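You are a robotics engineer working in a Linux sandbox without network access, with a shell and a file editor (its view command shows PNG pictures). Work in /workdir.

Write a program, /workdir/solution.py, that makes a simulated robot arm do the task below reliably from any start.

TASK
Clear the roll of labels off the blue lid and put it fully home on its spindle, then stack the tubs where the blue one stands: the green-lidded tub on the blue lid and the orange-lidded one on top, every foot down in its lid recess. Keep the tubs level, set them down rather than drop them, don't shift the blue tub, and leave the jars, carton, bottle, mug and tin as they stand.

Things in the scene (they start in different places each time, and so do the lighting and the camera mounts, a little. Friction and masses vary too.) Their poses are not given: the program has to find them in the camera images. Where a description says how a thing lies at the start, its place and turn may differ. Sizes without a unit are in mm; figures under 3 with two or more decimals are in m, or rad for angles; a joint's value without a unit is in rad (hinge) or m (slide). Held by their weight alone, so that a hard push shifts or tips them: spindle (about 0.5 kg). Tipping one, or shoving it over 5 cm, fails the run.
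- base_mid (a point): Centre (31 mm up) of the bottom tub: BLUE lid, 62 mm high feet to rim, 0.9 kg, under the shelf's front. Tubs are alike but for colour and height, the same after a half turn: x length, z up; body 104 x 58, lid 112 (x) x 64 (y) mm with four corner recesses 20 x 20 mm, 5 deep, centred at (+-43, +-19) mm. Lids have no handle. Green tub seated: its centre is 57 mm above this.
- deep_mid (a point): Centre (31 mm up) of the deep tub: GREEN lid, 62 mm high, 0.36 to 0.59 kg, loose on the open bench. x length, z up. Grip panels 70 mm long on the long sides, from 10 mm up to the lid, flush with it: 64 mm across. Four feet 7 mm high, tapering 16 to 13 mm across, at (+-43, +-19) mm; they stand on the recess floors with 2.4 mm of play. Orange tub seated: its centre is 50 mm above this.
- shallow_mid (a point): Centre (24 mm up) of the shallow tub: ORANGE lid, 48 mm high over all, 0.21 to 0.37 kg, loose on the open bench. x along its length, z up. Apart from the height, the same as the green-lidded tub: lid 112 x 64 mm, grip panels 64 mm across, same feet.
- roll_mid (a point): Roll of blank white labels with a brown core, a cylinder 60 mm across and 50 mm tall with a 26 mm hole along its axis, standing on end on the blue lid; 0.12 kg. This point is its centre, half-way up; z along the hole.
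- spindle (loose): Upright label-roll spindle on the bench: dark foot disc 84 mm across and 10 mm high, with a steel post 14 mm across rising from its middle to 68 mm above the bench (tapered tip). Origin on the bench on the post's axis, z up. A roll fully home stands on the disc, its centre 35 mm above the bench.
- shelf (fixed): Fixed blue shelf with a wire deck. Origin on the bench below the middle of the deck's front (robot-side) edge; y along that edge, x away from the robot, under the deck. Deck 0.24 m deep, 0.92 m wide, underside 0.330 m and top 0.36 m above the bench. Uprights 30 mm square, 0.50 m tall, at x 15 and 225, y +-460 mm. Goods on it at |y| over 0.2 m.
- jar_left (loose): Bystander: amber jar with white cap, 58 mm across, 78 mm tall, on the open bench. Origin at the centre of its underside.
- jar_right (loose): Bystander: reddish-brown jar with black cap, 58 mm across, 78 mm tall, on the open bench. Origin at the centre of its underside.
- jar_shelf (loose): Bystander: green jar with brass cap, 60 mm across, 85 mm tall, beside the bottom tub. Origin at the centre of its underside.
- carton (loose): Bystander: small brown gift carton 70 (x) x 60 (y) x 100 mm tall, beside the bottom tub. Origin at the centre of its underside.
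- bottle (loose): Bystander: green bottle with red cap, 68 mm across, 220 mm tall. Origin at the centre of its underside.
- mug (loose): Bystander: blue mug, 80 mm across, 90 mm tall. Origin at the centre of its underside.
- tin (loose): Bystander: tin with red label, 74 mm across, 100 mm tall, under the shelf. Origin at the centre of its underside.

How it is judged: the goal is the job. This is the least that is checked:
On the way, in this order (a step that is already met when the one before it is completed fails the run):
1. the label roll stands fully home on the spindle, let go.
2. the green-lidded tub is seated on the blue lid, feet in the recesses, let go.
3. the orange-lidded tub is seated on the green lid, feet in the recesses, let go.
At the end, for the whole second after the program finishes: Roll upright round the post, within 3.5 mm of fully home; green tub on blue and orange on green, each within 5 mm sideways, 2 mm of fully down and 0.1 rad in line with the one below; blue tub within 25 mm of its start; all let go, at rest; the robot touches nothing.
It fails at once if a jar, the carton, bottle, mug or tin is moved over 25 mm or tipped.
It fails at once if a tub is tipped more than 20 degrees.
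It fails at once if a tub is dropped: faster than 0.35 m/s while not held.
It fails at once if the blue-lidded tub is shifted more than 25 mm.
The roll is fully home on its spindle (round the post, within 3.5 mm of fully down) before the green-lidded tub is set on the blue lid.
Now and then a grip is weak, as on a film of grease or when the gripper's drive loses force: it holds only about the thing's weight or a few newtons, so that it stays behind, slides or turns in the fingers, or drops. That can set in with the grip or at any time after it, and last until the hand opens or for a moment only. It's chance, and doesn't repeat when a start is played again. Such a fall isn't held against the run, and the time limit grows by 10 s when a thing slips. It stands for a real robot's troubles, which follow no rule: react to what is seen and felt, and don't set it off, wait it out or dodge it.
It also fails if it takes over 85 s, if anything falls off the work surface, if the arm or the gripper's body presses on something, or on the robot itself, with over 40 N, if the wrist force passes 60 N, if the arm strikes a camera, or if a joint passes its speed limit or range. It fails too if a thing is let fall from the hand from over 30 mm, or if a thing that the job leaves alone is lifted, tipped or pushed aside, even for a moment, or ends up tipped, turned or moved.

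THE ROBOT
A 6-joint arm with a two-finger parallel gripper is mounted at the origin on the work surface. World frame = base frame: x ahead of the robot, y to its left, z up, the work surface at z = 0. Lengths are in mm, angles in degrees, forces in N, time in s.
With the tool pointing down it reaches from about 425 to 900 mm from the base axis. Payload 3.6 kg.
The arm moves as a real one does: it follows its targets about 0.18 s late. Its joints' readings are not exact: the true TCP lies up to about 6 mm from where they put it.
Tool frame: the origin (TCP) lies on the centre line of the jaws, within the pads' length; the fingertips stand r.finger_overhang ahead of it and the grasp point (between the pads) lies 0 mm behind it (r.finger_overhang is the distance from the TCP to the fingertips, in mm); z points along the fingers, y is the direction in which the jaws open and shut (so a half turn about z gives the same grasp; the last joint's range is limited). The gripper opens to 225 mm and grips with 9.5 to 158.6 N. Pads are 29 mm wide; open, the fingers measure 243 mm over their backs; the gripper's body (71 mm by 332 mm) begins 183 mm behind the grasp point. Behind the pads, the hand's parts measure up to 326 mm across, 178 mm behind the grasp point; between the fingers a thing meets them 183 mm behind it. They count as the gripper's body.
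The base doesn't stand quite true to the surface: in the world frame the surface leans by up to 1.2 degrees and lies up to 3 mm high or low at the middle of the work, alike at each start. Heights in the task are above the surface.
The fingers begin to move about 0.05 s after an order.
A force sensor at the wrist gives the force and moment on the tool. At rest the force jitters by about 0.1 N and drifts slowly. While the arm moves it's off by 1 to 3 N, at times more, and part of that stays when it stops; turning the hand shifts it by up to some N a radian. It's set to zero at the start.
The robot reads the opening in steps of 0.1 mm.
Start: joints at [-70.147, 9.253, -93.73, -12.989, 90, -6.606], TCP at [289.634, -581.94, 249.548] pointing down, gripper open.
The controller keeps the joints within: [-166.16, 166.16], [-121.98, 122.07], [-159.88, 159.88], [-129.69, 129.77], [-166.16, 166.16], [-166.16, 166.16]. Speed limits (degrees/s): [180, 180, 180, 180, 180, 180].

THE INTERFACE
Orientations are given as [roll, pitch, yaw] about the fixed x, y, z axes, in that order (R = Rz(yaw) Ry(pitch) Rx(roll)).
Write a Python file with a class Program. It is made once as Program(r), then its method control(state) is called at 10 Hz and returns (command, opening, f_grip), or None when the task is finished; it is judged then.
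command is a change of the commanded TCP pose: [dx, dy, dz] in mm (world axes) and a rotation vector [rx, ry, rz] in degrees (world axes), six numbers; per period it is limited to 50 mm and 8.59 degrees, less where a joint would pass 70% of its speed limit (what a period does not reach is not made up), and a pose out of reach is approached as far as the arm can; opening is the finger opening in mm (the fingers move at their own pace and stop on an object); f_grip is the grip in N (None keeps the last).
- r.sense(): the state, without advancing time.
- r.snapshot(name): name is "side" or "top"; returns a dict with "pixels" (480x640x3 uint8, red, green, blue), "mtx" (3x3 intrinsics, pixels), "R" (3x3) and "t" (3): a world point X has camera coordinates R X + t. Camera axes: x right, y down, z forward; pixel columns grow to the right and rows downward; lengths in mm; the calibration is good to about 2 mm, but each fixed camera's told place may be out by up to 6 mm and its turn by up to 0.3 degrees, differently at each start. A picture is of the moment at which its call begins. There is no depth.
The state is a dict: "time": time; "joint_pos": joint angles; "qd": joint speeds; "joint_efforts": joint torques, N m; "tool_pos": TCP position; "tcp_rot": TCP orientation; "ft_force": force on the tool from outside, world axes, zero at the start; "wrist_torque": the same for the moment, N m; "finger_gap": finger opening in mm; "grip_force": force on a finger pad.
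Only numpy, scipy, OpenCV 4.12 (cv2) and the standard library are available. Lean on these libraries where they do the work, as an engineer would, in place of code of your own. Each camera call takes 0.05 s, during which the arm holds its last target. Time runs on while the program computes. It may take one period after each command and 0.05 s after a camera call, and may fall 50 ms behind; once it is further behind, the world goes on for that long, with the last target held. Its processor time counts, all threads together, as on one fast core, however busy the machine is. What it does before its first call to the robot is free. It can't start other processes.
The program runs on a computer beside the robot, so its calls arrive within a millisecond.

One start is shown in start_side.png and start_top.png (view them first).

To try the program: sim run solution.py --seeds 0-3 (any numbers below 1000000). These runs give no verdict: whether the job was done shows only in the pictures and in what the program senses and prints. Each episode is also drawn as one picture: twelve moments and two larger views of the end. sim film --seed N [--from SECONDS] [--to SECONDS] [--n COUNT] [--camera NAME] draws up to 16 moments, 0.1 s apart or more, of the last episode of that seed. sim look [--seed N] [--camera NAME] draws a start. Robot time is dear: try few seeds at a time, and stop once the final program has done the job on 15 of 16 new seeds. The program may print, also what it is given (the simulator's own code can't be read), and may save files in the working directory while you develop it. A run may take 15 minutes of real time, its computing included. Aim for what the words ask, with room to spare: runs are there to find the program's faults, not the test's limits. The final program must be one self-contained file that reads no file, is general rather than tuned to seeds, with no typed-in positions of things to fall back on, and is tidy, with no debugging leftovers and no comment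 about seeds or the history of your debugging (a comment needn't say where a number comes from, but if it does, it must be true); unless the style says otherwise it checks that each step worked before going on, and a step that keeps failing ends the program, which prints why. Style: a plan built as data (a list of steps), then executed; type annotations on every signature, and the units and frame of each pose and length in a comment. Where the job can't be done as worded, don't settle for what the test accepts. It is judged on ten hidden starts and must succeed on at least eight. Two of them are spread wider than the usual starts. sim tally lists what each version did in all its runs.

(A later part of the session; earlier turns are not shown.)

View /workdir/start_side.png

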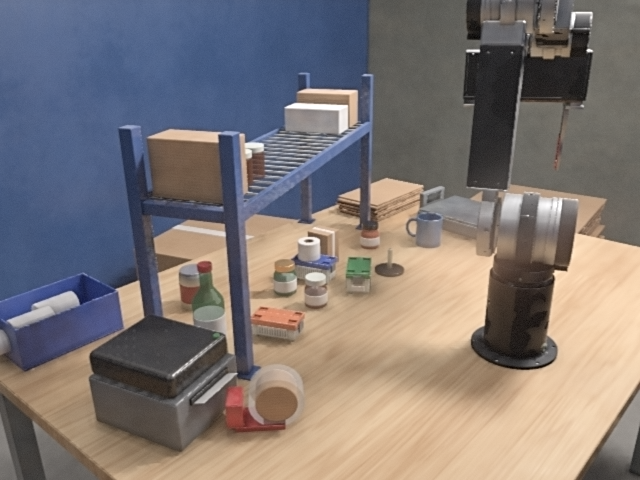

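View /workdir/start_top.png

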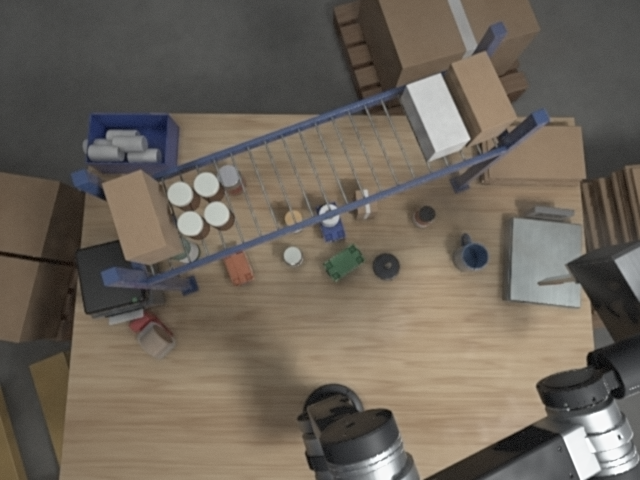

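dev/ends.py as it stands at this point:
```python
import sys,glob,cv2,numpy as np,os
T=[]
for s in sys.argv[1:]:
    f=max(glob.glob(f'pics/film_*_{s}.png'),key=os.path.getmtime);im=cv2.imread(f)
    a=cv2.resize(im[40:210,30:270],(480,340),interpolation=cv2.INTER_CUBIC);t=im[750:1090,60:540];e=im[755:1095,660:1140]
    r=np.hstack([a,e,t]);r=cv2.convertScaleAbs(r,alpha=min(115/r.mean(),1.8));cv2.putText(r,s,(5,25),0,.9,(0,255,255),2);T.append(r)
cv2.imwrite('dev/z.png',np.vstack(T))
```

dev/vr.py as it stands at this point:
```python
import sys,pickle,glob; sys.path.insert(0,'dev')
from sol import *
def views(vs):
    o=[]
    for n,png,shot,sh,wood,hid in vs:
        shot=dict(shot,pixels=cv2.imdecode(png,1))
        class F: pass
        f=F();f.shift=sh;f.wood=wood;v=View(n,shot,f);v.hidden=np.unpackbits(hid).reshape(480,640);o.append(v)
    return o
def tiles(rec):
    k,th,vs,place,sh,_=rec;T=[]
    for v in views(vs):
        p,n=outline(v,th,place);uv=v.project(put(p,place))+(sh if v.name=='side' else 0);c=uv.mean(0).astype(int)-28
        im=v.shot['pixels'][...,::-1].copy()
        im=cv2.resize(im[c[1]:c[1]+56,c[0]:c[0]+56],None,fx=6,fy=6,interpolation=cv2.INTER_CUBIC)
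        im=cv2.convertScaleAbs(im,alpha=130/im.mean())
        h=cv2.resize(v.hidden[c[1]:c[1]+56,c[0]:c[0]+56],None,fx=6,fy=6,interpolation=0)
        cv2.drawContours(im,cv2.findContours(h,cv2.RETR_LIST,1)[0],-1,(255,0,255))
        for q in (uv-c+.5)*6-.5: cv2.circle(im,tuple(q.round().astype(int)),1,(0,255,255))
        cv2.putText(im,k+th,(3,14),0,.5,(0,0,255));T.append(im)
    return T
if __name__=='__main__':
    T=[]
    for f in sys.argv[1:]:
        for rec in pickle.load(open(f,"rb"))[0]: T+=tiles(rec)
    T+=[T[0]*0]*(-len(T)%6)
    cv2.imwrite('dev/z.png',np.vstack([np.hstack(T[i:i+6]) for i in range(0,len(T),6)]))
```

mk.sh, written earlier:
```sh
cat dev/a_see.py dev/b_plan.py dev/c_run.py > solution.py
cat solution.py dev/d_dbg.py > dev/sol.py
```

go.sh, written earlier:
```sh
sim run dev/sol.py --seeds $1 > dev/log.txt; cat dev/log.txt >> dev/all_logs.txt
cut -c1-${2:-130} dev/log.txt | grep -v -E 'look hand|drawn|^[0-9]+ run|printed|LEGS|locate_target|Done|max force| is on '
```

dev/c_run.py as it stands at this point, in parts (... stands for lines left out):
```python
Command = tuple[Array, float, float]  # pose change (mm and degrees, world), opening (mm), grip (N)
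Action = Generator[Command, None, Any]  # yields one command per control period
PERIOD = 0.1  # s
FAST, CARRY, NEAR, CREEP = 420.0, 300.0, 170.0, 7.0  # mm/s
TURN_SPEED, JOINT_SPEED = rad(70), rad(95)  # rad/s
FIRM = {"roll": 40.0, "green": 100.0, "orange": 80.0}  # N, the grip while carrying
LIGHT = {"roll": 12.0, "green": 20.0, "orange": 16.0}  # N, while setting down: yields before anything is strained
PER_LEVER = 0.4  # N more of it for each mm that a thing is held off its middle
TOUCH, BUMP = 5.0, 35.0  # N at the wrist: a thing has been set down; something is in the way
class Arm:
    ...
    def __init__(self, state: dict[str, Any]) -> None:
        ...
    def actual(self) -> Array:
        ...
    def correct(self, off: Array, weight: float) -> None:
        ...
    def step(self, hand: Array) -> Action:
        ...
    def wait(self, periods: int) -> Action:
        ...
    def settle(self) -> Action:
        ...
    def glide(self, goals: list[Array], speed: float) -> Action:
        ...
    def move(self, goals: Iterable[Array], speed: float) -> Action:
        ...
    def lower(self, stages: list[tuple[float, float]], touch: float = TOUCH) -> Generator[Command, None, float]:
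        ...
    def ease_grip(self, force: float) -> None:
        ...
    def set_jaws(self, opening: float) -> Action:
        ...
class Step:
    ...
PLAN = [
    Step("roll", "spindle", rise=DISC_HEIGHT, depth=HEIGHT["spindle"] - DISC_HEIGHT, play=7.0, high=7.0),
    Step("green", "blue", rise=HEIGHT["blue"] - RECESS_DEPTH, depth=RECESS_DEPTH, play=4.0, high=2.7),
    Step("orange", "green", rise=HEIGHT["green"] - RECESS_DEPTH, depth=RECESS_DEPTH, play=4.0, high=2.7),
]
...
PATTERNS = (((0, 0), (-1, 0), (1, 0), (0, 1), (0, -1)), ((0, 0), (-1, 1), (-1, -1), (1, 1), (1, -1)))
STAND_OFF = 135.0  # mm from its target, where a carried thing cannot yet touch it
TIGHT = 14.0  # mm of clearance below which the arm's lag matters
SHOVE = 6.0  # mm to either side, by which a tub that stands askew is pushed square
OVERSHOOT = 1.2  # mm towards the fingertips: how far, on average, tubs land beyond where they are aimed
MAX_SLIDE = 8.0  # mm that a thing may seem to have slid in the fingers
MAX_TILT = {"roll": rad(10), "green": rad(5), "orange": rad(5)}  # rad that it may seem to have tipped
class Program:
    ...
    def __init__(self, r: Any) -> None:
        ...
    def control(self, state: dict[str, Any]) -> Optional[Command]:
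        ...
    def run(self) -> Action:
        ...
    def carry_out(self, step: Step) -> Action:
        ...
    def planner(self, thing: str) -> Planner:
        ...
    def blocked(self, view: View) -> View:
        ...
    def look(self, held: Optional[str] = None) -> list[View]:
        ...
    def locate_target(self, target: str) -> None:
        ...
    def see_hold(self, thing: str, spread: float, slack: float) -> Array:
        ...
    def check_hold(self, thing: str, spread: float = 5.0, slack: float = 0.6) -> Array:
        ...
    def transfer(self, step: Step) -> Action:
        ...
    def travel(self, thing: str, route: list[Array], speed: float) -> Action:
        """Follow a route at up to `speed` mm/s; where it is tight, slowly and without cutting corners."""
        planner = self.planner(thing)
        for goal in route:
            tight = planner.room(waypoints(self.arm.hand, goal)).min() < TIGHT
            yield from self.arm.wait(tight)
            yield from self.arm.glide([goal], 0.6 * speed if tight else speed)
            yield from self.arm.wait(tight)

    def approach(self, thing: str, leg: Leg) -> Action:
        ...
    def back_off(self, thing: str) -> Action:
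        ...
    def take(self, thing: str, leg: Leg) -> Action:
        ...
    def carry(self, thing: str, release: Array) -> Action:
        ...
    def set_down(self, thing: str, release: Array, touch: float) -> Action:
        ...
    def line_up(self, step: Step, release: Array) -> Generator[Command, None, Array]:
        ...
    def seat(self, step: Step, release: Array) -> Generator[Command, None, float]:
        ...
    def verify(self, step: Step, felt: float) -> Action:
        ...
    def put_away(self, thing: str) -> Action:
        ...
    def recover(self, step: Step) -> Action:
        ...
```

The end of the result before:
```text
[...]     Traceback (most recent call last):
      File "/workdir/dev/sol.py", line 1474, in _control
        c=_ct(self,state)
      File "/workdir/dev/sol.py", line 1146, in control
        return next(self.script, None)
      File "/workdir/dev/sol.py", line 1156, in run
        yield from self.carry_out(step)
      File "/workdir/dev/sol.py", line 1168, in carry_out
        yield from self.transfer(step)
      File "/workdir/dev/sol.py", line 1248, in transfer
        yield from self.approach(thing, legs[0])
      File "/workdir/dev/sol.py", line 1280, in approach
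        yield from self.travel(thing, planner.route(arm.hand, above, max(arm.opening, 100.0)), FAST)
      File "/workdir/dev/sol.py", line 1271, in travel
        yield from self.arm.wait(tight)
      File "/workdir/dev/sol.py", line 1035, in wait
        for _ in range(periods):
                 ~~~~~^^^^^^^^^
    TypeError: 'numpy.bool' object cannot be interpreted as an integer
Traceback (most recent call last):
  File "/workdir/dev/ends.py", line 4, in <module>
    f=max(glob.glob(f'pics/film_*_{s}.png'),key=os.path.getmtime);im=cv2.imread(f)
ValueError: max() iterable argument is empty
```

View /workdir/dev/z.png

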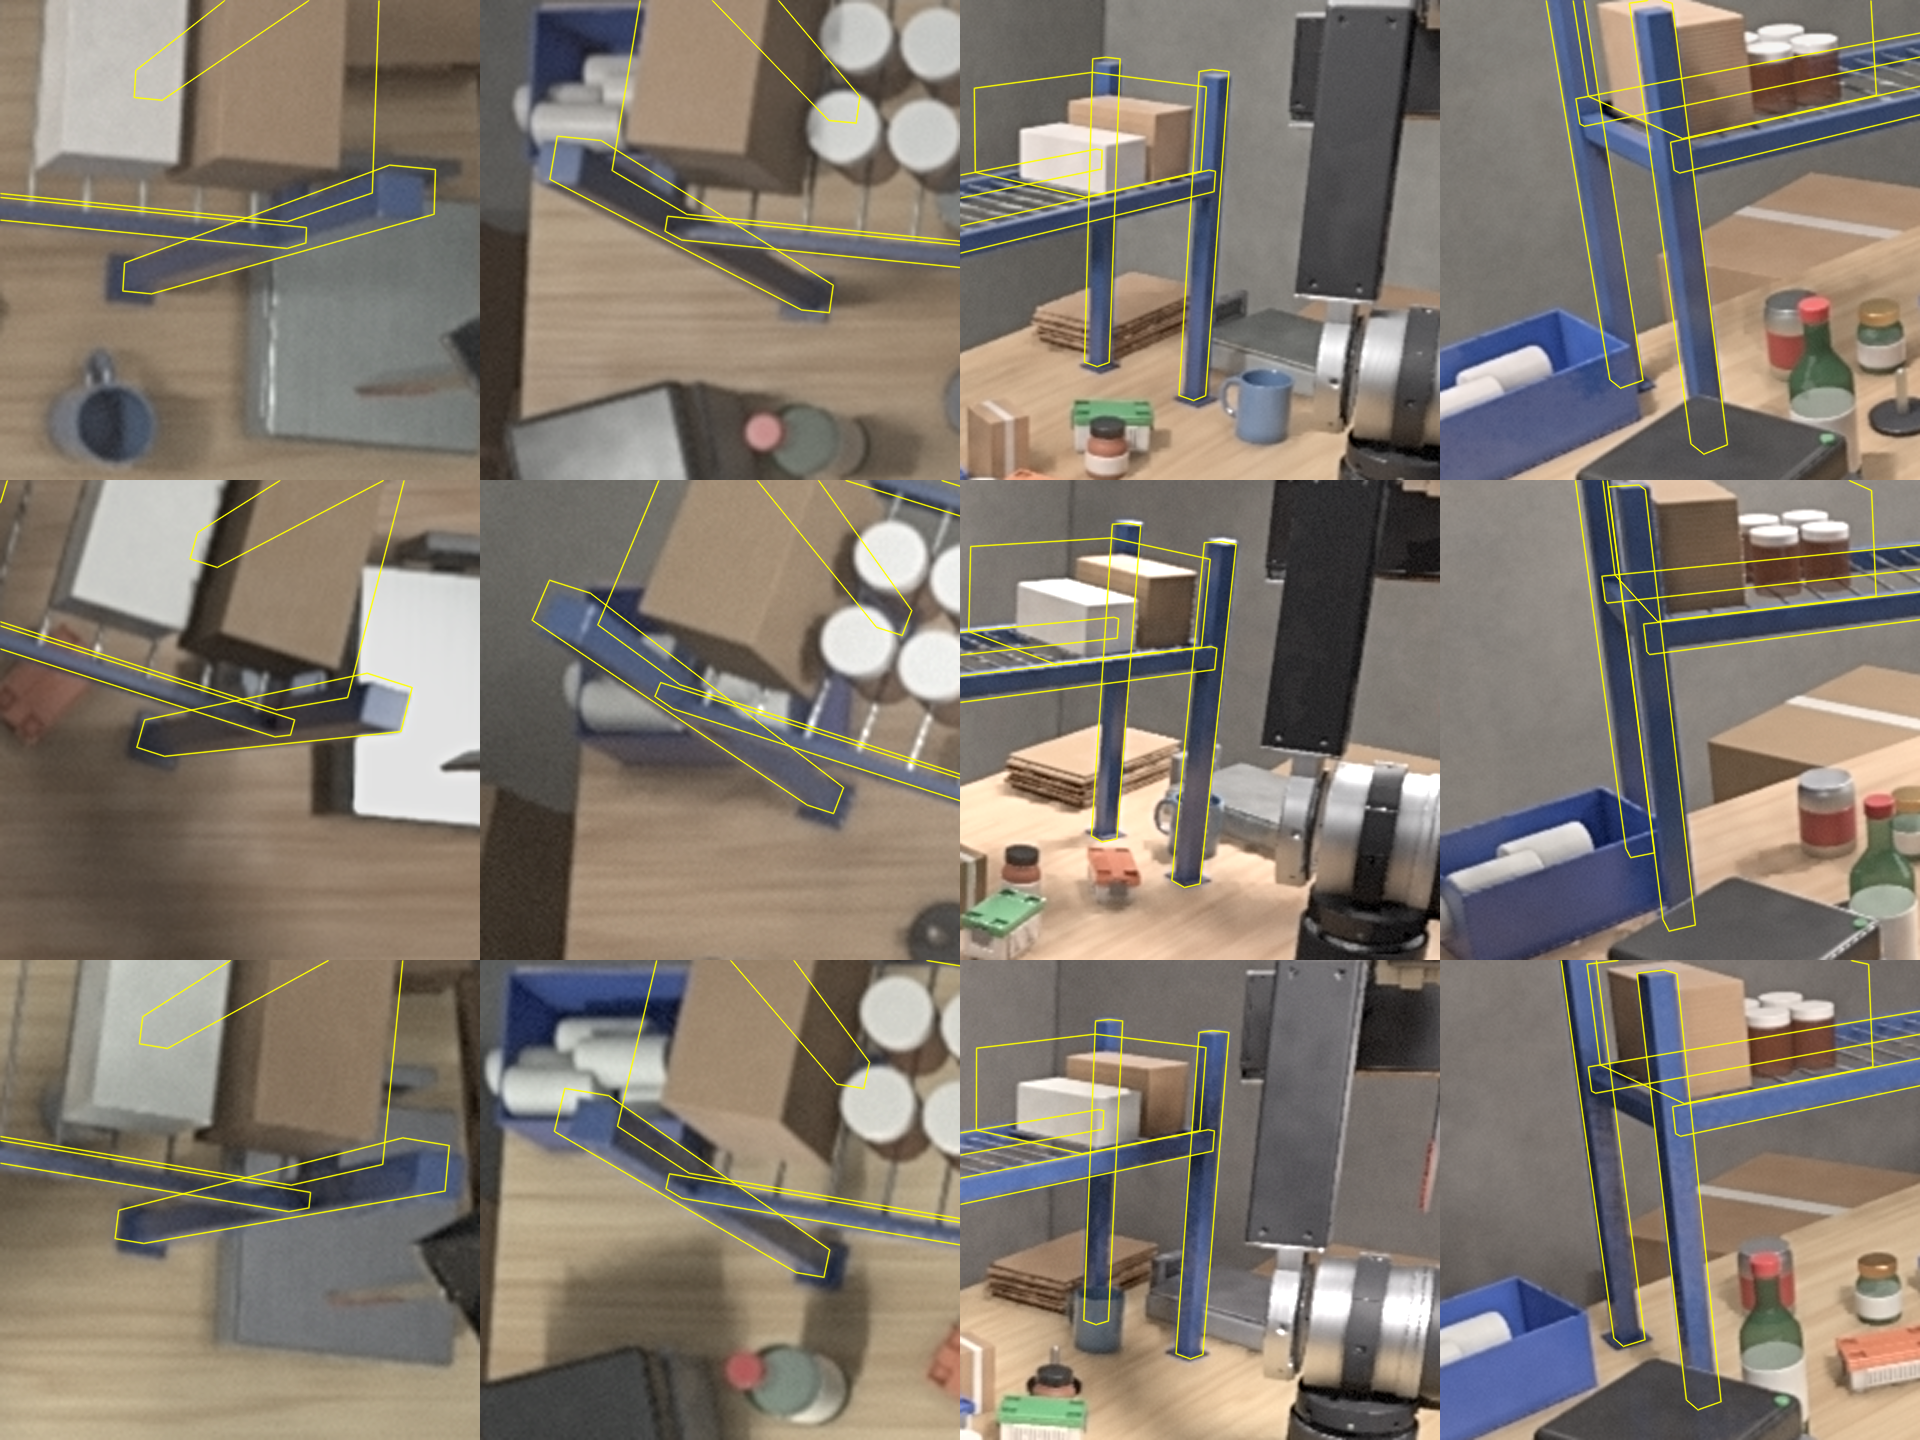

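```bash
cd /workdir; sed -i 's/tight = planner.room(waypoints(self.arm.hand, goal)).min() < TIGHT/tight = bool(planner.room(waypoints(self.arm.hand, goal)).min() < TIGHT)/' dev/c_run.py; sh dev/mk.sh; wc -l dev/[abc]_*.py; sh dev/go.sh 13,16,17,18 | grep -v see_hold; python3 dev/ends.py 13 16 17 18
```

View /workdir/dev/z.png

```text
  475 dev/a_see.py
  497 dev/b_plan.py
  461 dev/c_run.py
  336 dev/c_run_old.py
 1769 total
seed 13: ran (103.07 s, 2.97 s of it while the program computed)
  peaks (forces smoothed over 0.04 s; joint_speed as a share of its limit): {'wrist_N': 12.03, 'joint_speed': 0.51}
    5.9 s: roll on spindle, try 1: the grip has gone weak.
    8.2   lower: above floor 15.4 dF [-5.3 -0.9 12.2] z [ 0.6  0.4  0.5  3.6 10.6 12.2]
    9.7   confirm roll [ 5.2 -3.4 -0.  -0.2 -0. ] [0.35, 0.21] sig [0.7 0.5 0.  5.7 0. ] sh [0.6 1.6] [610.9 139.2  -0.   -6.8  -0
    12.6   confirm roll [ 2.   4.3  0.6 -0.4  0. ] [0.51, 0.73] sig [0.6 0.5 2.1 5.5 0. ] sh [ 1.4 -0.1] [599.6 135.9  62.6 -19.8 
    12.6   confirm roll [-7.1  4.1  0.4  0.   0. ] [0.14, 0.11] sig [1.2 1.  2.1 5.7 0. ] sh [-0.9 -0.2] [464.7 128.   48.4   3.6 
    12.6   confirm roll [-4.  -1.3 -0.   0.   0. ] [0.08, 0.23] sig [1.2 1.8 0.  5.7 0. ] sh [-0.1  0. ] [491.8 313.4  10.   -7.2 
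    24.4   lower: above floor 8.2 dF [-3.8 -2.1 11.4] z [-0.  -0.2 -0.4  1.3  9.2 11.4]
    26.5   verify roll [ 0.5 -0.2  1.3 -0.  -1.1] [0.69, 0.79] sig [0.7 0.4 0.5 2.8 0.8] sh [0.1 0. ] 
    32.1 s: green on blue, try 1: the grip has gone weak.
    33.5   lower: above floor 12.8 dF [-3.7  0.4 15.5] z [ 1.   0.9  0.5  5.3 13.7 15.5]
    35.3   confirm green [ 1.5 -2.2  0.  -1.  -0. ] [0.82, 0.78] sig [0.7 0.3 0.  0.6 0. ] sh [-0.  -0.1] [ 512.2 -176.7    0.    
    50.1   lower: above floor 11.8 dF [-1.4 -1.2  7.9] z [0.4 0.1 0.5 3.6 6.5 7.9]
    52.0   lower: above floor 12.6 dF [-2.5  0.7  9.6] z [ 0.2 -0.1  0.2  4.   6.8  9.6]
    54.2   lower: above floor 12.4 dF [-2.8 -0.6  9.6] z [0.5 0.3 0.4 2.8 6.4 9.6]
    56.6   lower: above floor 11.3 dF [1.  1.6 6. ] z [3.1 6.5 2.5 4.3 4.6 6. ]
    58.9   lower: above floor 13.0 dF [-2.4 -1.5  7.5] z [-0.6 -0.4 -0.4 -0.3  4.3  7.5]
    60.5   verify green [-0.3 -4.5  2.8  3.7 -2.9] [0.6, 0.95] sig [1.  0.4 0.6 0.7 0.6] sh [-0. -0.] 
    60.5 s: green on blue, try 2: it is not seated: 4.5 mm aside, 4.4 mm high, 77% of its outline seen.
    61.0   confirm green [ 3.4  1.1  0.4  3.9 -0. ] [0.42, 0.8] sig [0.8 0.6 2.  0.8 0. ] sh [-0.1  0.1] [584.8 130.3  63.  -14.2 
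    68.3   lower: above floor 12.0 dF [-1.7  0.1  7.2] z [ 0.1 -0.2 -0.   3.7  7.4  7.2]
    71.2   lower: above floor 11.3 dF [-2.9 -1.2 10. ] z [ 1.5  1.3  3.3  1.4  5.9 10. ]
    73.0   lower: above floor 15.4 dF [-2.6 -0.1  9.7] z [ 0.3 -0.7 -0.7  3.6  8.5  9.7]
    75.3   lower: above floor 11.1 dF [-3.  -1.5 10.1] z [ 1.2  1.2  1.3  1.1  6.3 10.1]
    76.7   verify green [-1.1  4.3  0.2  0.9 -0.1] [0.52, 0.93] sig [1.1 0.4 0.7 0.7 0.6] sh [0. 0.] 
    /workdir/data/run_5538_40.pkl
    /workdir/data/run_5538_40.pkl
    85.7   lower: above floor 7.5 dF [-3.5 -1.5 14.6] z [ 1.2  1.2  1.2  1.2  7.7 14.6]
    95.5   lower: above floor 10.9 dF [-2.9  1.1  7.9] z [-0.3 -0.3  1.7  4.2  8.7  7.9]
    97.7   lower: above floor 15.2 dF [-1.8  0.9  8.4] z [-1.4 -0.4 -0.3  3.5  7.   8.4]
    100.0   lower: above floor 10.7 dF [-2.4  0.   8.8] z [-0.1  0.  -0.3  3.4  8.   8.8]
    101.7   verify orange [-1.1  0.6 -0.2  0.6  0.3] [0.35, 0.88] sig [1.1 0.4 0.7 0.8 0.6] sh [0. 0.] 
    /workdir/data/run_5538_40.pkl
seed 16: ran (53.03 s, 1.63 s of it while the program computed)
  peaks (forces smoothed over 0.04 s; joint_speed as a share of its limit): {'wrist_N': 13.11, 'joint_speed': 0.49}
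    11.4   lower: above floor 7.9 dF [-1.2  2.9 12.7] z [ 0.3  0.1 -0.1  0.3 10.  12.7]
    13.3   verify roll [ 0.3 -2.4 -0.4 -0.1 -0. ] [0.6, 0.7] sig [0.7 0.6 0.7 2.8 0.8] sh [-0.1 -0. ] 
    27.8   lower: above floor 6.8 dF [-2.1  1.1  9.5] z [ 0.1 -0.   0.1 -0.1  5.9  9.5]
    29.3   verify green [ 1.3 -0.3 -3.1 -1.6  0.1] [0.47, 0.75] sig [1.7 0.4 0.7 0.8 0.6] sh [-0.  0.] 
    40.2   lower: above floor 7.6 dF [-3.9  0.3 17.6] z [ 1.6  1.7  1.6  1.7 11.7 17.6]
    50.2   lower: above floor 8.1 dF [-2.9 -0.3 10.5] z [ 0.3  0.3  0.3  3.5  8.9 10.5]
    51.7   verify orange [-0.  -1.3 -0.3 -0.8  0.3] [0.38, 0.67] sig [1.  0.5 0.7 0.9 0.6] sh [0. 0.] 
    /workdir/data/run_6400_19.pkl
seed 17: ran (51.79 s, 1.69 s of it while the program computed)
  peaks (forces smoothed over 0.04 s; joint_speed as a share of its limit): {'wrist_N': 14.87, 'joint_speed': 0.49}
    12.9   lower: above floor 6.3 dF [-1.9  3.1 15.2] z [ 0.2  0.1  0.3  0.2 11.4 15.2]
    14.8   verify roll [ 1.5 -1.5  0.9 -0.  -0.1] [1.0, 0.8] sig [0.5 0.5 0.7 2.9 0.7] sh [-0.1 -0. ] 
    28.1   lower: above floor 7.1 dF [-2.8  0.9 10.8] z [-0.   0.2  0.4  3.9  8.1 10.8]
    29.6   verify green [ 0.  -0.6 -2.5 -0.8 -0.3] [0.43, 0.78] sig [1.9 0.5 0.7 1.2 0.6] sh [0. 0.] 
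    39.2   lower: above floor 7.4 dF [-2.5  2.  14.5] z [ 1.2  1.2  1.3  5.1 13.1 14.5]
    49.0   lower: above floor 6.6 dF [-3.  -0.6 11. ] z [ 0.5  0.7  0.5  4.5  9.3 11. ]
    50.4   verify orange [ 0.7 -1.6 -0.  -0.6 -0. ] [0.52, 0.65] sig [2.  0.4 0.6 1.  0.6] sh [-0. -0.] 
    /workdir/data/run_6421_25.pkl
seed 18: ran (88.97 s, 2.67 s of it while the program computed)
  peaks (forces smoothed over 0.04 s; joint_speed as a share of its limit): {'wrist_N': 46.73, 'joint_speed': 0.51}
    6.9 s: roll on spindle, try 1: the grip has gone weak.
         xrival [13.  -7.1 -3.5 -0.   0.1] 0.29
    10.8   lower: above floor 10.9 dF [-7.  -2.4 19.9] z [ 1.9  2.   1.9  6.9 16.5 19.9]
    12.7   confirm roll [ 0.1  2.1 -0.  -1.5 -0. ] [0.76, 0.58] sig [0.5 0.6 0.  5.6 0. ] sh [ 0.5 -0.2] [527.6 132.2  -0.  -41.5 
    23.2   lower: above floor 6.7 dF [-4.3 -2.6 13.6] z [-0.  -0.4  0.1 -0.  10.9 13.6]
    25.0   verify roll [ 1.2 -0.3  1.6 -0.2 -0.4] [0.9, 0.82] sig [0.5 0.3 0.5 2.8 0.7] sh [ 0. -0.] 
    37.8   lower: above floor 6.5 dF [-4.3  0.  11.1] z [-0.1 -0.1 -0.3  2.7  9.  11.1]
    39.2   verify green [ 0.7  0.3 -1.7 -0.2 -0.2] [0.18, 0.57] sig [1.3 0.8 0.7 1.4 0.7] sh [0. 0.] 
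    48.3   lower: above floor 7.5 dF [-4.2  2.2 13.4] z [ 1.   1.4  1.3  1.1  7.2 13.4]
    50.4 s: orange on green, try 1: the grip has gone weak.
    51.8   lower: above floor 12.5 dF [-5.4  0.2 16.6] z [ 0.5  0.5  0.2  8.  15.9 16.6]
    53.6   confirm orange [-0.5 -1.3 -0.  -1.3  0. ] [0.77, 0.95] sig [0.7 0.3 0.  0.6 0. ] sh [ 0.5 -0.1] [ 492.2 -270.2   -0.   
         xrival [-4.5 -1.3 -1.5 -0.3  0.4] 0.25
         xrival [ 9.9 -4.1 -3.3 -0.1  0.3] 0.28
    64.0   lower: above floor 12.2 dF [-2.7  0.3  9.9] z [0.6 0.5 0.3 3.1 8.3 9.9]
    66.2   lower: above floor 12.2 dF [-3.2 -0.4  9.4] z [-0.5 -0.3 -0.3  3.2  7.8  9.4]
    69.0   lower: above floor 12.2 dF [-4.2 -0.  10.5] z [-0.6 -0.4 -0.3  2.7  9.9 10.5]
    71.0   lower: above floor 12.2 dF [-2.8 -0.4  9.5] z [ 0.  -0.1  0.2  2.9  7.9  9.5]
    73.3   lower: above floor 12.2 dF [-2.4  0.2  8.3] z [ 0.1  0.  -0.2  2.2  6.8  8.3]
    74.8   verify orange [-9.4 -1.2  3.5 -1.4 -0. ] [0.48, 0.8] sig [0.8 0.5 0.6 0.8 0.5] sh [-0. -0.] 
    74.8 s: orange on green, try 2: it is not seated: 9.4 mm aside, 4.4 mm high, 64% of its outline seen.
    75.3   confirm orange [ 1.7 -6.3  0.2 -5.1  0. ] [0.5, 0.8] sig [0.9 0.5 2.1 0.9 0. ] sh [ 0.5 -0.1] [666.6  27.1 119.1  -0.1 
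    77.8 s: orange on green, try 3: the grip has gone weak.
    79.2   lower: above floor 11.4 dF [-3.6  0.5  8.5] z [-4.3 -2.1 -2.5  0.5  7.8  8.5]
    80.0   confirm orange [-0.  -0.9 -0.  -0.1 -0. ] [0.0, 0.13] sig [8.  5.1 0.  4.5 0. ] sh [0.  0.1] [685.2  26.4  -0.  -90.2  
    83.2   confirm orange [-0.   1.   0.   1.3  0. ] [0.12, 0.0] sig [8.  2.  0.  3.9 0. ] sh [0. 0.] [604.8 280.5  10.  -55.4  -0
    83.2   confirm orange [ 6.2 -6.2  0.  11.3  0. ] [0.47, 0.4] sig [1.3 0.5 0.  0.7 0. ] sh [-2.3 -1.9] [532.3 -23.6   0.  -68.9
    /workdir/data/run_6410_29.pkl
    87.7 s: orange on green, try 4: the hand ran into something.
    Stopped: could not put the orange on the green in 4 tries.
    /workdir/data/run_6410_29.pkl
```

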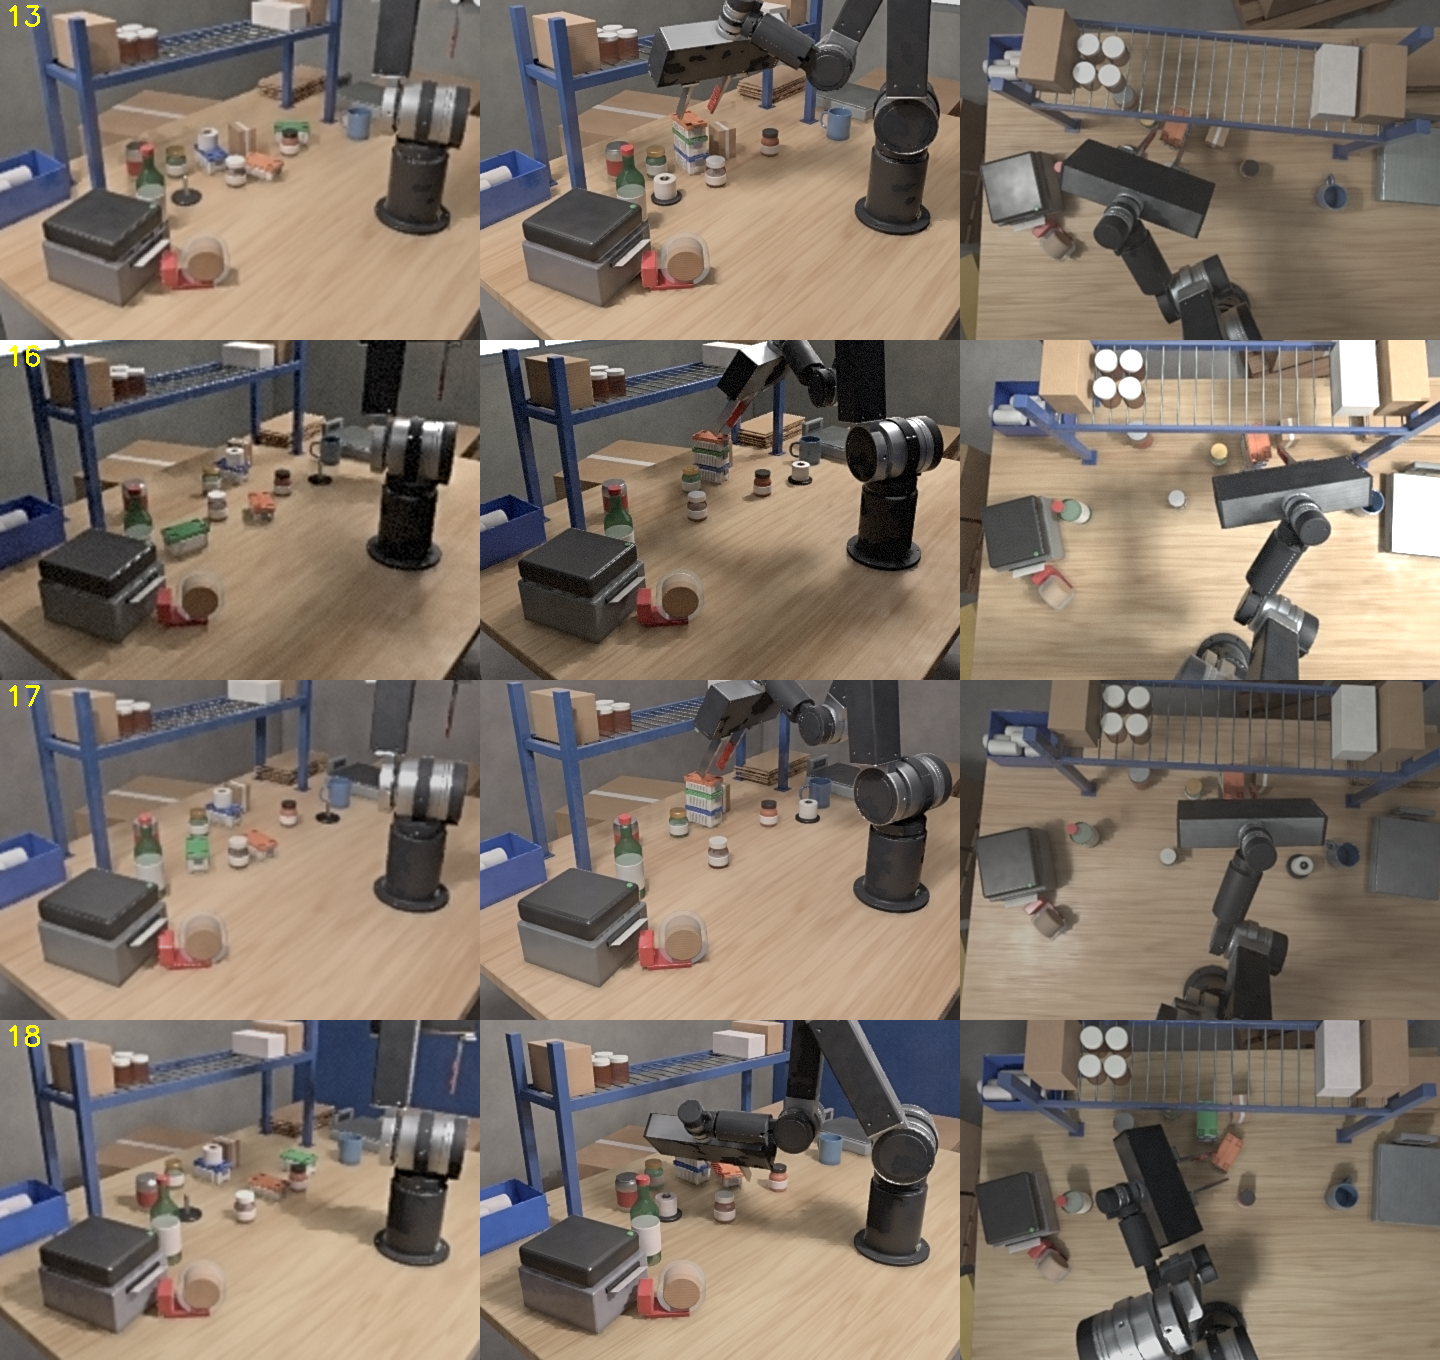

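```bash
cd /workdir; export OMP_NUM_THREADS=1 OPENBLAS_NUM_THREADS=1; awk '/seed 13: /,/seed 16: /' dev/log.txt | cut -c1-200 | sed -n '22,80p' | grep -v lower; awk '/seed 18: /,0' dev/log.txt | cut -c1-200 | grep -E '^ +(5[3-9]|6[0-3]|[6-9]\.|xr|ri)'; python3 - <<'E'
import sys,pickle; sys.path.insert(0,'dev')
from vr import *
T=[]
for f,ks in (('5538_40',None),('6410_29',None)):
    S=pickle.load(open('data/run_%s.pkl'%f,'rb'))[0]
    print([(i,r[0],r[1]) for i,r in enumerate(S)])
    vi=[i for i,r in enumerate(S) if r[0]=='verify' and r[1]==('green' if f[0]=='5' else 'orange')]
    for v in vi[:2]:
        for i in (v-5,v-4,v-3,v-2,v-1,v): T+=tiles(S[i])
cv2.imwrite('dev/z.png',np.vstack([np.hstack(T[i:i+6]) for i in range(0,len(T),6)]))
E
```

View /workdir/dev/z.png

```text
    26.5   look hand [-0.   1.7  0.   0.   0. ] [0.55] sig [0.2 0.3 0.  0.1 0. ] sh [0. 0.] 
    26.5   verify roll [ 0.5 -0.2  1.3 -0.  -1.1] [0.69, 0.79] sig [0.7 0.4 0.5 2.8 0.8] sh [0.1 0. ] 
    26.5 s: roll is on spindle: 0.5 mm aside, 1.2 mm high, 74% of its outline seen.
    26.5 LEGS green [(([ 490.8, -187.7,   32. ,   37.9,   48. ]), ([ 339. , -189.1,   32. ,   60. ,   48. ]), ([ 22.,   0., -32.,   0., -48.])), (([ 351.5, -167.4,   32. ,   60. ,   31.5]), ([588.6, 1
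    29.9   look hand [ 0.8 -0.6  0.  -0.2 -0. ] [0.59] sig [0.2 0.5 0.  0.1 0. ] sh [0. 0.] 
    32.1 s: green on blue, try 1: the grip has gone weak.
    32.2   see_hold green [ 1.7 -2.7  0.1 -0.2  0.4] [0.4, 0.47] sig [1.3 0.6 1.7 0.6 1. ] sh [-0.1  0.1] 
    35.3   look hand [ 0.6 -0.5  0.  -0.1 -0. ] [0.58] sig [0.2 0.5 0.  0.1 0. ] sh [0. 0.] 
    35.3   confirm green [ 1.5 -2.2  0.  -1.  -0. ] [0.82, 0.78] sig [0.7 0.3 0.  0.6 0. ] sh [-0.  -0.1] [ 512.2 -176.7    0.    37.7   -0. ]
    35.3 LEGS green [(([ 499.9, -183.3,   32. ,   27.7,   33. ]), ([572.5, 139.9,  89. , -19.4,  33. ]), ([ 14.,   0., -32.,   0., -33.]))]
    37.1   look hand [-1.7  0.1  0.   0.  -0. ] [0.54] sig [0.2 0.3 0.  0.1 0. ] sh [0. 0.] 
    42.6   see_hold green [ 2.2  3.3  2.8  0.3 -1.5] [0.38, 0.27] sig [1.9 0.7 1.7 0.7 1.7] sh [ 0.  -0.4] 
    44.7   see_hold green [ 0.5  2.   1.9  0.2 -1.3] [0.27, 0.27] sig [1.4 0.6 1.5 0.6 1.3] sh [-0.1 -0.2] 
    44.7   locate_target blue [-0.4 -1.5  0.  -1.1 -0. ] [0.58, 0.48] sig [0.8 0.4 0.  0.6 0. ] sh [ 0.3 -0.6] 
    44.7   locate_target blue [-0.6 -0.4  0.   2.8 -0. ] [0.57, 0.57] sig [0.8 0.4 0.  0.6 0. ] sh [ 0.9 -0.1] 
    48.0   see_hold green [-0.2  3.2 -1.6  0.2 -1. ] [0.18, 0.45] sig [1.2 0.8 0.8 0.6 0.8] sh [0. 0.] 
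    60.5   look hand [-0.5  0.6  0.  -0.1  0. ] [0.78] sig [0.2 0.3 0.  0.1 0. ] sh [0. 0.] 
    60.5   verify green [-0.3 -4.5  2.8  3.7 -2.9] [0.6, 0.95] sig [1.  0.4 0.6 0.7 0.6] sh [-0. -0.] 
    60.5 s: green on blue, try 2: it is not seated: 4.5 mm aside, 4.4 mm high, 77% of its outline seen.
    61.0   look hand [-0.2  0.2  0.  -0.1  0. ] [0.77] sig [0.2 0.3 0.  0.1 0. ] sh [0. 0.] 
    61.0   confirm green [ 3.4  1.1  0.4  3.9 -0. ] [0.42, 0.8] sig [0.8 0.6 2.  0.8 0. ] sh [-0.1  0.1] [584.8 130.3  63.  -14.2  -0. ]
    61.0 LEGS green [(([587.7, 129.5,  95. , -14.2,  31.5]), ([587.4, 132.9,  89. , -21.1,  31.5]), ([ -3. ,   0. , -32. ,   0. , -31.5]))]
    62.0   look hand [-0.1 -0.2  0.  -0.1  0. ] [0.79] sig [0.2 0.3 0.  0.1 0. ] sh [0. 0.] 
    64.6   see_hold green [-0.1  0.7 -2.  -0.  -2.2] [0.08, 0.45] sig [3.3 0.8 1.6 0.6 0.7] sh [-0.1  0.2] 
    64.6   locate_target blue [ 1.3 -4.1 -0.   3.4 -0. ] [0.08, 0.55] sig [3.9 1.1 0.  0.9 0. ] sh [-0.4  0.6] 
    64.6   locate_target blue [ 4.3 -3.6 -0.  -0.7 -0. ] [0.1, 0.53] sig [3.9 1.2 0.  0.9 0. ] sh [-0.7  0.3] 
    66.4   see_hold green [-2.4  1.1 -3.1 -0.  -2.6] [0.08, 0.43] sig [1.2 1.1 0.9 0.6 0.6] sh [-0.  0.] 
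    76.7   look hand [ 0.  -0.2  0.  -0.1  0. ] [0.73] sig [0.2 0.3 0.  0.1 0. ] sh [0. 0.] 
    76.7   verify green [-1.1  4.3  0.2  0.9 -0.1] [0.52, 0.93] sig [1.1 0.4 0.7 0.7 0.6] sh [0. 0.] 
    76.7 s: green is on blue: 4.3 mm aside, 1.5 mm high, 73% of its outline seen.
    76.7 LEGS orange [(([438.3,  73.5,  27. ,   3.6,   0. ]), ([350., 280.,  27., -40.,   0.]), ([  0.,   0., -27.,   0.,  -0.])), (([345.4, 283.9,  27. , -40. ,  36. ]), ([579.5, 140.5, 141. , -20.2,
    78.7   look hand [-0.  -1.7  0.   0.   0. ] [0.61] sig [0.2 0.3 0.  0.1 0. ] sh [0. 0.] 
    82.1   see_hold orange [-2.3 -1.3  0.9  0.1 -0.5] [0.0, 0.52] sig [2.6 2.9 1.8 0.7 0.5] sh [ 0.1 -0.1] 
    max force 11
    /workdir/data/run_5538_40.pkl
    max force 11
    /workdir/data/run_5538_40.pkl
    89.2   see_hold orange [ 0.2  0.6  0.5 -0.  -0.2] [0.38, 0.13] sig [0.8 0.6 1.3 0.6 0.7] sh [ 0.1 -0. ] 
    90.9   see_hold orange [ 0.2  1.7  1.   0.2 -0.1] [0.33, 0.27] sig [1.  0.6 1.5 0.6 0.9] sh [0.6 0. ] 
    90.9   locate_target green [-0.9  0.4  0.  -0.2 -0. ] [0.48, 0.97] sig [1.3 0.4 0.  0.6 0. ] sh [ 1.4 -0.1] 
    90.9   locate_target green [ 1.8  4.   0.  -0.3 -0. ] [0.5, 0.95] sig [1.3 0.4 0.  0.6 0. ] sh [ 1.4 -0.1] 
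    93.4   see_hold orange [ 1.9  2.2 -1.   0.1 -0.4] [0.08, 0.43] sig [1.2 1.3 1.1 0.6 0.8] sh [-0.  0.] 
    101.7   look hand [-0.3  0.5  0.  -0.1  0. ] [0.77] sig [0.2 0.3 0.  0.1 0. ] sh [0. 0.] 
    101.7   verify orange [-1.1  0.6 -0.2  0.6  0.3] [0.35, 0.88] sig [1.1 0.4 0.7 0.8 0.6] sh [0. 0.] 
    101.7 s: orange is on green: 1.1 mm aside, 1.3 mm high, 62% of its outline seen.
    6.2   see_hold roll [-1.2  1.5  1.5  0.  -0. ] [0.25, 0.19] sig [1.6 0.6 1.7 0.7 1.9] sh [-0.2 -0.2] 
    6.9 s: roll on spindle, try 1: the grip has gone weak.
    7.0   see_hold roll [ 1.6  0.   0.2  0.  -0.2] [0.01, 0.39] sig [2.3 2.1 1.7 0.7 1.4] sh [-0. -0.] 
         xrival [13.  -7.1 -3.5 -0.   0.1] 0.29
    53.6   look hand [-0.3  0.2 -0.   0.   0. ] [0.7] sig [0.2 0.3 0.  0.1 0. ] sh [0. 0.] 
    53.6   confirm orange [-0.5 -1.3 -0.  -1.3  0. ] [0.77, 0.95] sig [0.7 0.3 0.  0.6 0. ] sh [ 0.5 -0.1] [ 492.2 -270.2   -0.    19.7    0. ]
    53.6 LEGS orange [(([ 495. , -269.2,   27. ,   19.7,   34.5]), ([680.3,  26.7, 141. ,  -0.5,  34.5]), ([ -3. ,   0. , -27. ,   0. , -34.5]))]
    54.9   look hand [-0.3 -0.  -0.  -0.1  0. ] [0.71] sig [0.2 0.3 0.  0.1 0. ] sh [0. 0.] 
    58.4   see_hold orange [ 1.5  3.   1.2 -0.3  0.5] [0.28, 0.28] sig [1.1 0.8 1.7 0.6 0.8] sh [-0.2 -0.3] 
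    60.6   see_hold orange [ 2.   0.7  0.6  0.  -0.8] [0.18, 0.33] sig [1.3 0.9 1.7 0.7 0.9] sh [ 0.3 -0. ] 
    60.6   locate_target green [ 0.2  0.   0.   0.2 -0. ] [0.53, 0.75] sig [1.  0.5 0.  0.8 0. ] sh [ 0.8 -0.3] 
    60.6   locate_target green [-0.4 -4.7  0.  -5.6 -0. ] [0.52, 0.75] sig [1.1 0.5 0.  0.8 0. ] sh [ 0.6 -0.5] 
    62.2   see_hold orange [ 0.6 -1.7 -1.8 -0.1  0.5] [0.12, 0.33] sig [2.5 0.9 0.8 0.7 0.8] sh [-0.  0.] 
         xrival [-4.5 -1.3 -1.5 -0.3  0.4] 0.25
         xrival [ 9.9 -4.1 -3.3 -0.1  0.3] 0.28
[(0, 'see_ho', 'roll'), (1, 'confir', 'roll'), (2, 'confir', 'roll'), (3, 'confir', 'roll'), (4, 'confir', 'roll'), (5, 'see_ho', 'roll'), (6, 'locate', 'spindle'), (7, 'locate', 'spindle'), (8, 'see_ho', 'roll'), (9, 'verify', 'roll'), (10, 'see_ho', 'green'), (11, 'confir', 'green'), (12, 'see_ho', 'green'), (13, 'see_ho', 'green'), (14, 'locate', 'blue'), (15, 'locate', 'blue'), (16, 'see_ho', 'green'), (17, 'verify', 'green'), (18, 'confir', 'green'), (19, 'see_ho', 'green'), (20, 'locate', 'blue'), (21, 'locate', 'blue'), (22, 'see_ho', 'green'), (23, 'verify', 'green'), (24, 'see_ho', 'orange'), (25, 'see_ho', 'orange'), (26, 'see_ho', 'orange'), (27, 'locate', 'green'), (28, 'locate', 'green'), (29, 'see_ho', 'orange'), (30, 'verify', 'orange')]
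[(0, 'see_ho', 'roll'), (1, 'see_ho', 'roll'), (2, 'confir', 'roll'), (3, 'see_ho', 'roll'), (4, 'locate', 'spindle'), (5, 'locate', 'spindle'), (6, 'see_ho', 'roll'), (7, 'verify', 'roll'), (8, 'see_ho', 'green'), (9, 'see_ho', 'green'), (10, 'locate', 'blue'), (11, 'locate', 'blue'), (12, 'see_ho', 'green'), (13, 'verify', 'green'), (14, 'see_ho', 'orange'), (15, 'see_ho', 'orange'), (16, 'confir', 'orange'), (17, 'see_ho', 'orange'), (18, 'see_ho', 'orange'), (19, 'locate', 'green'), (20, 'locate', 'green'), (21, 'see_ho', 'orange'), (22, 'verify', 'orange'), (23, 'confir', 'orange'), (24, 'see_ho', 'orange'), (25, 'confir', 'orange'), (26, 'confir', 'orange'), (27, 'confir', 'orange')]
```

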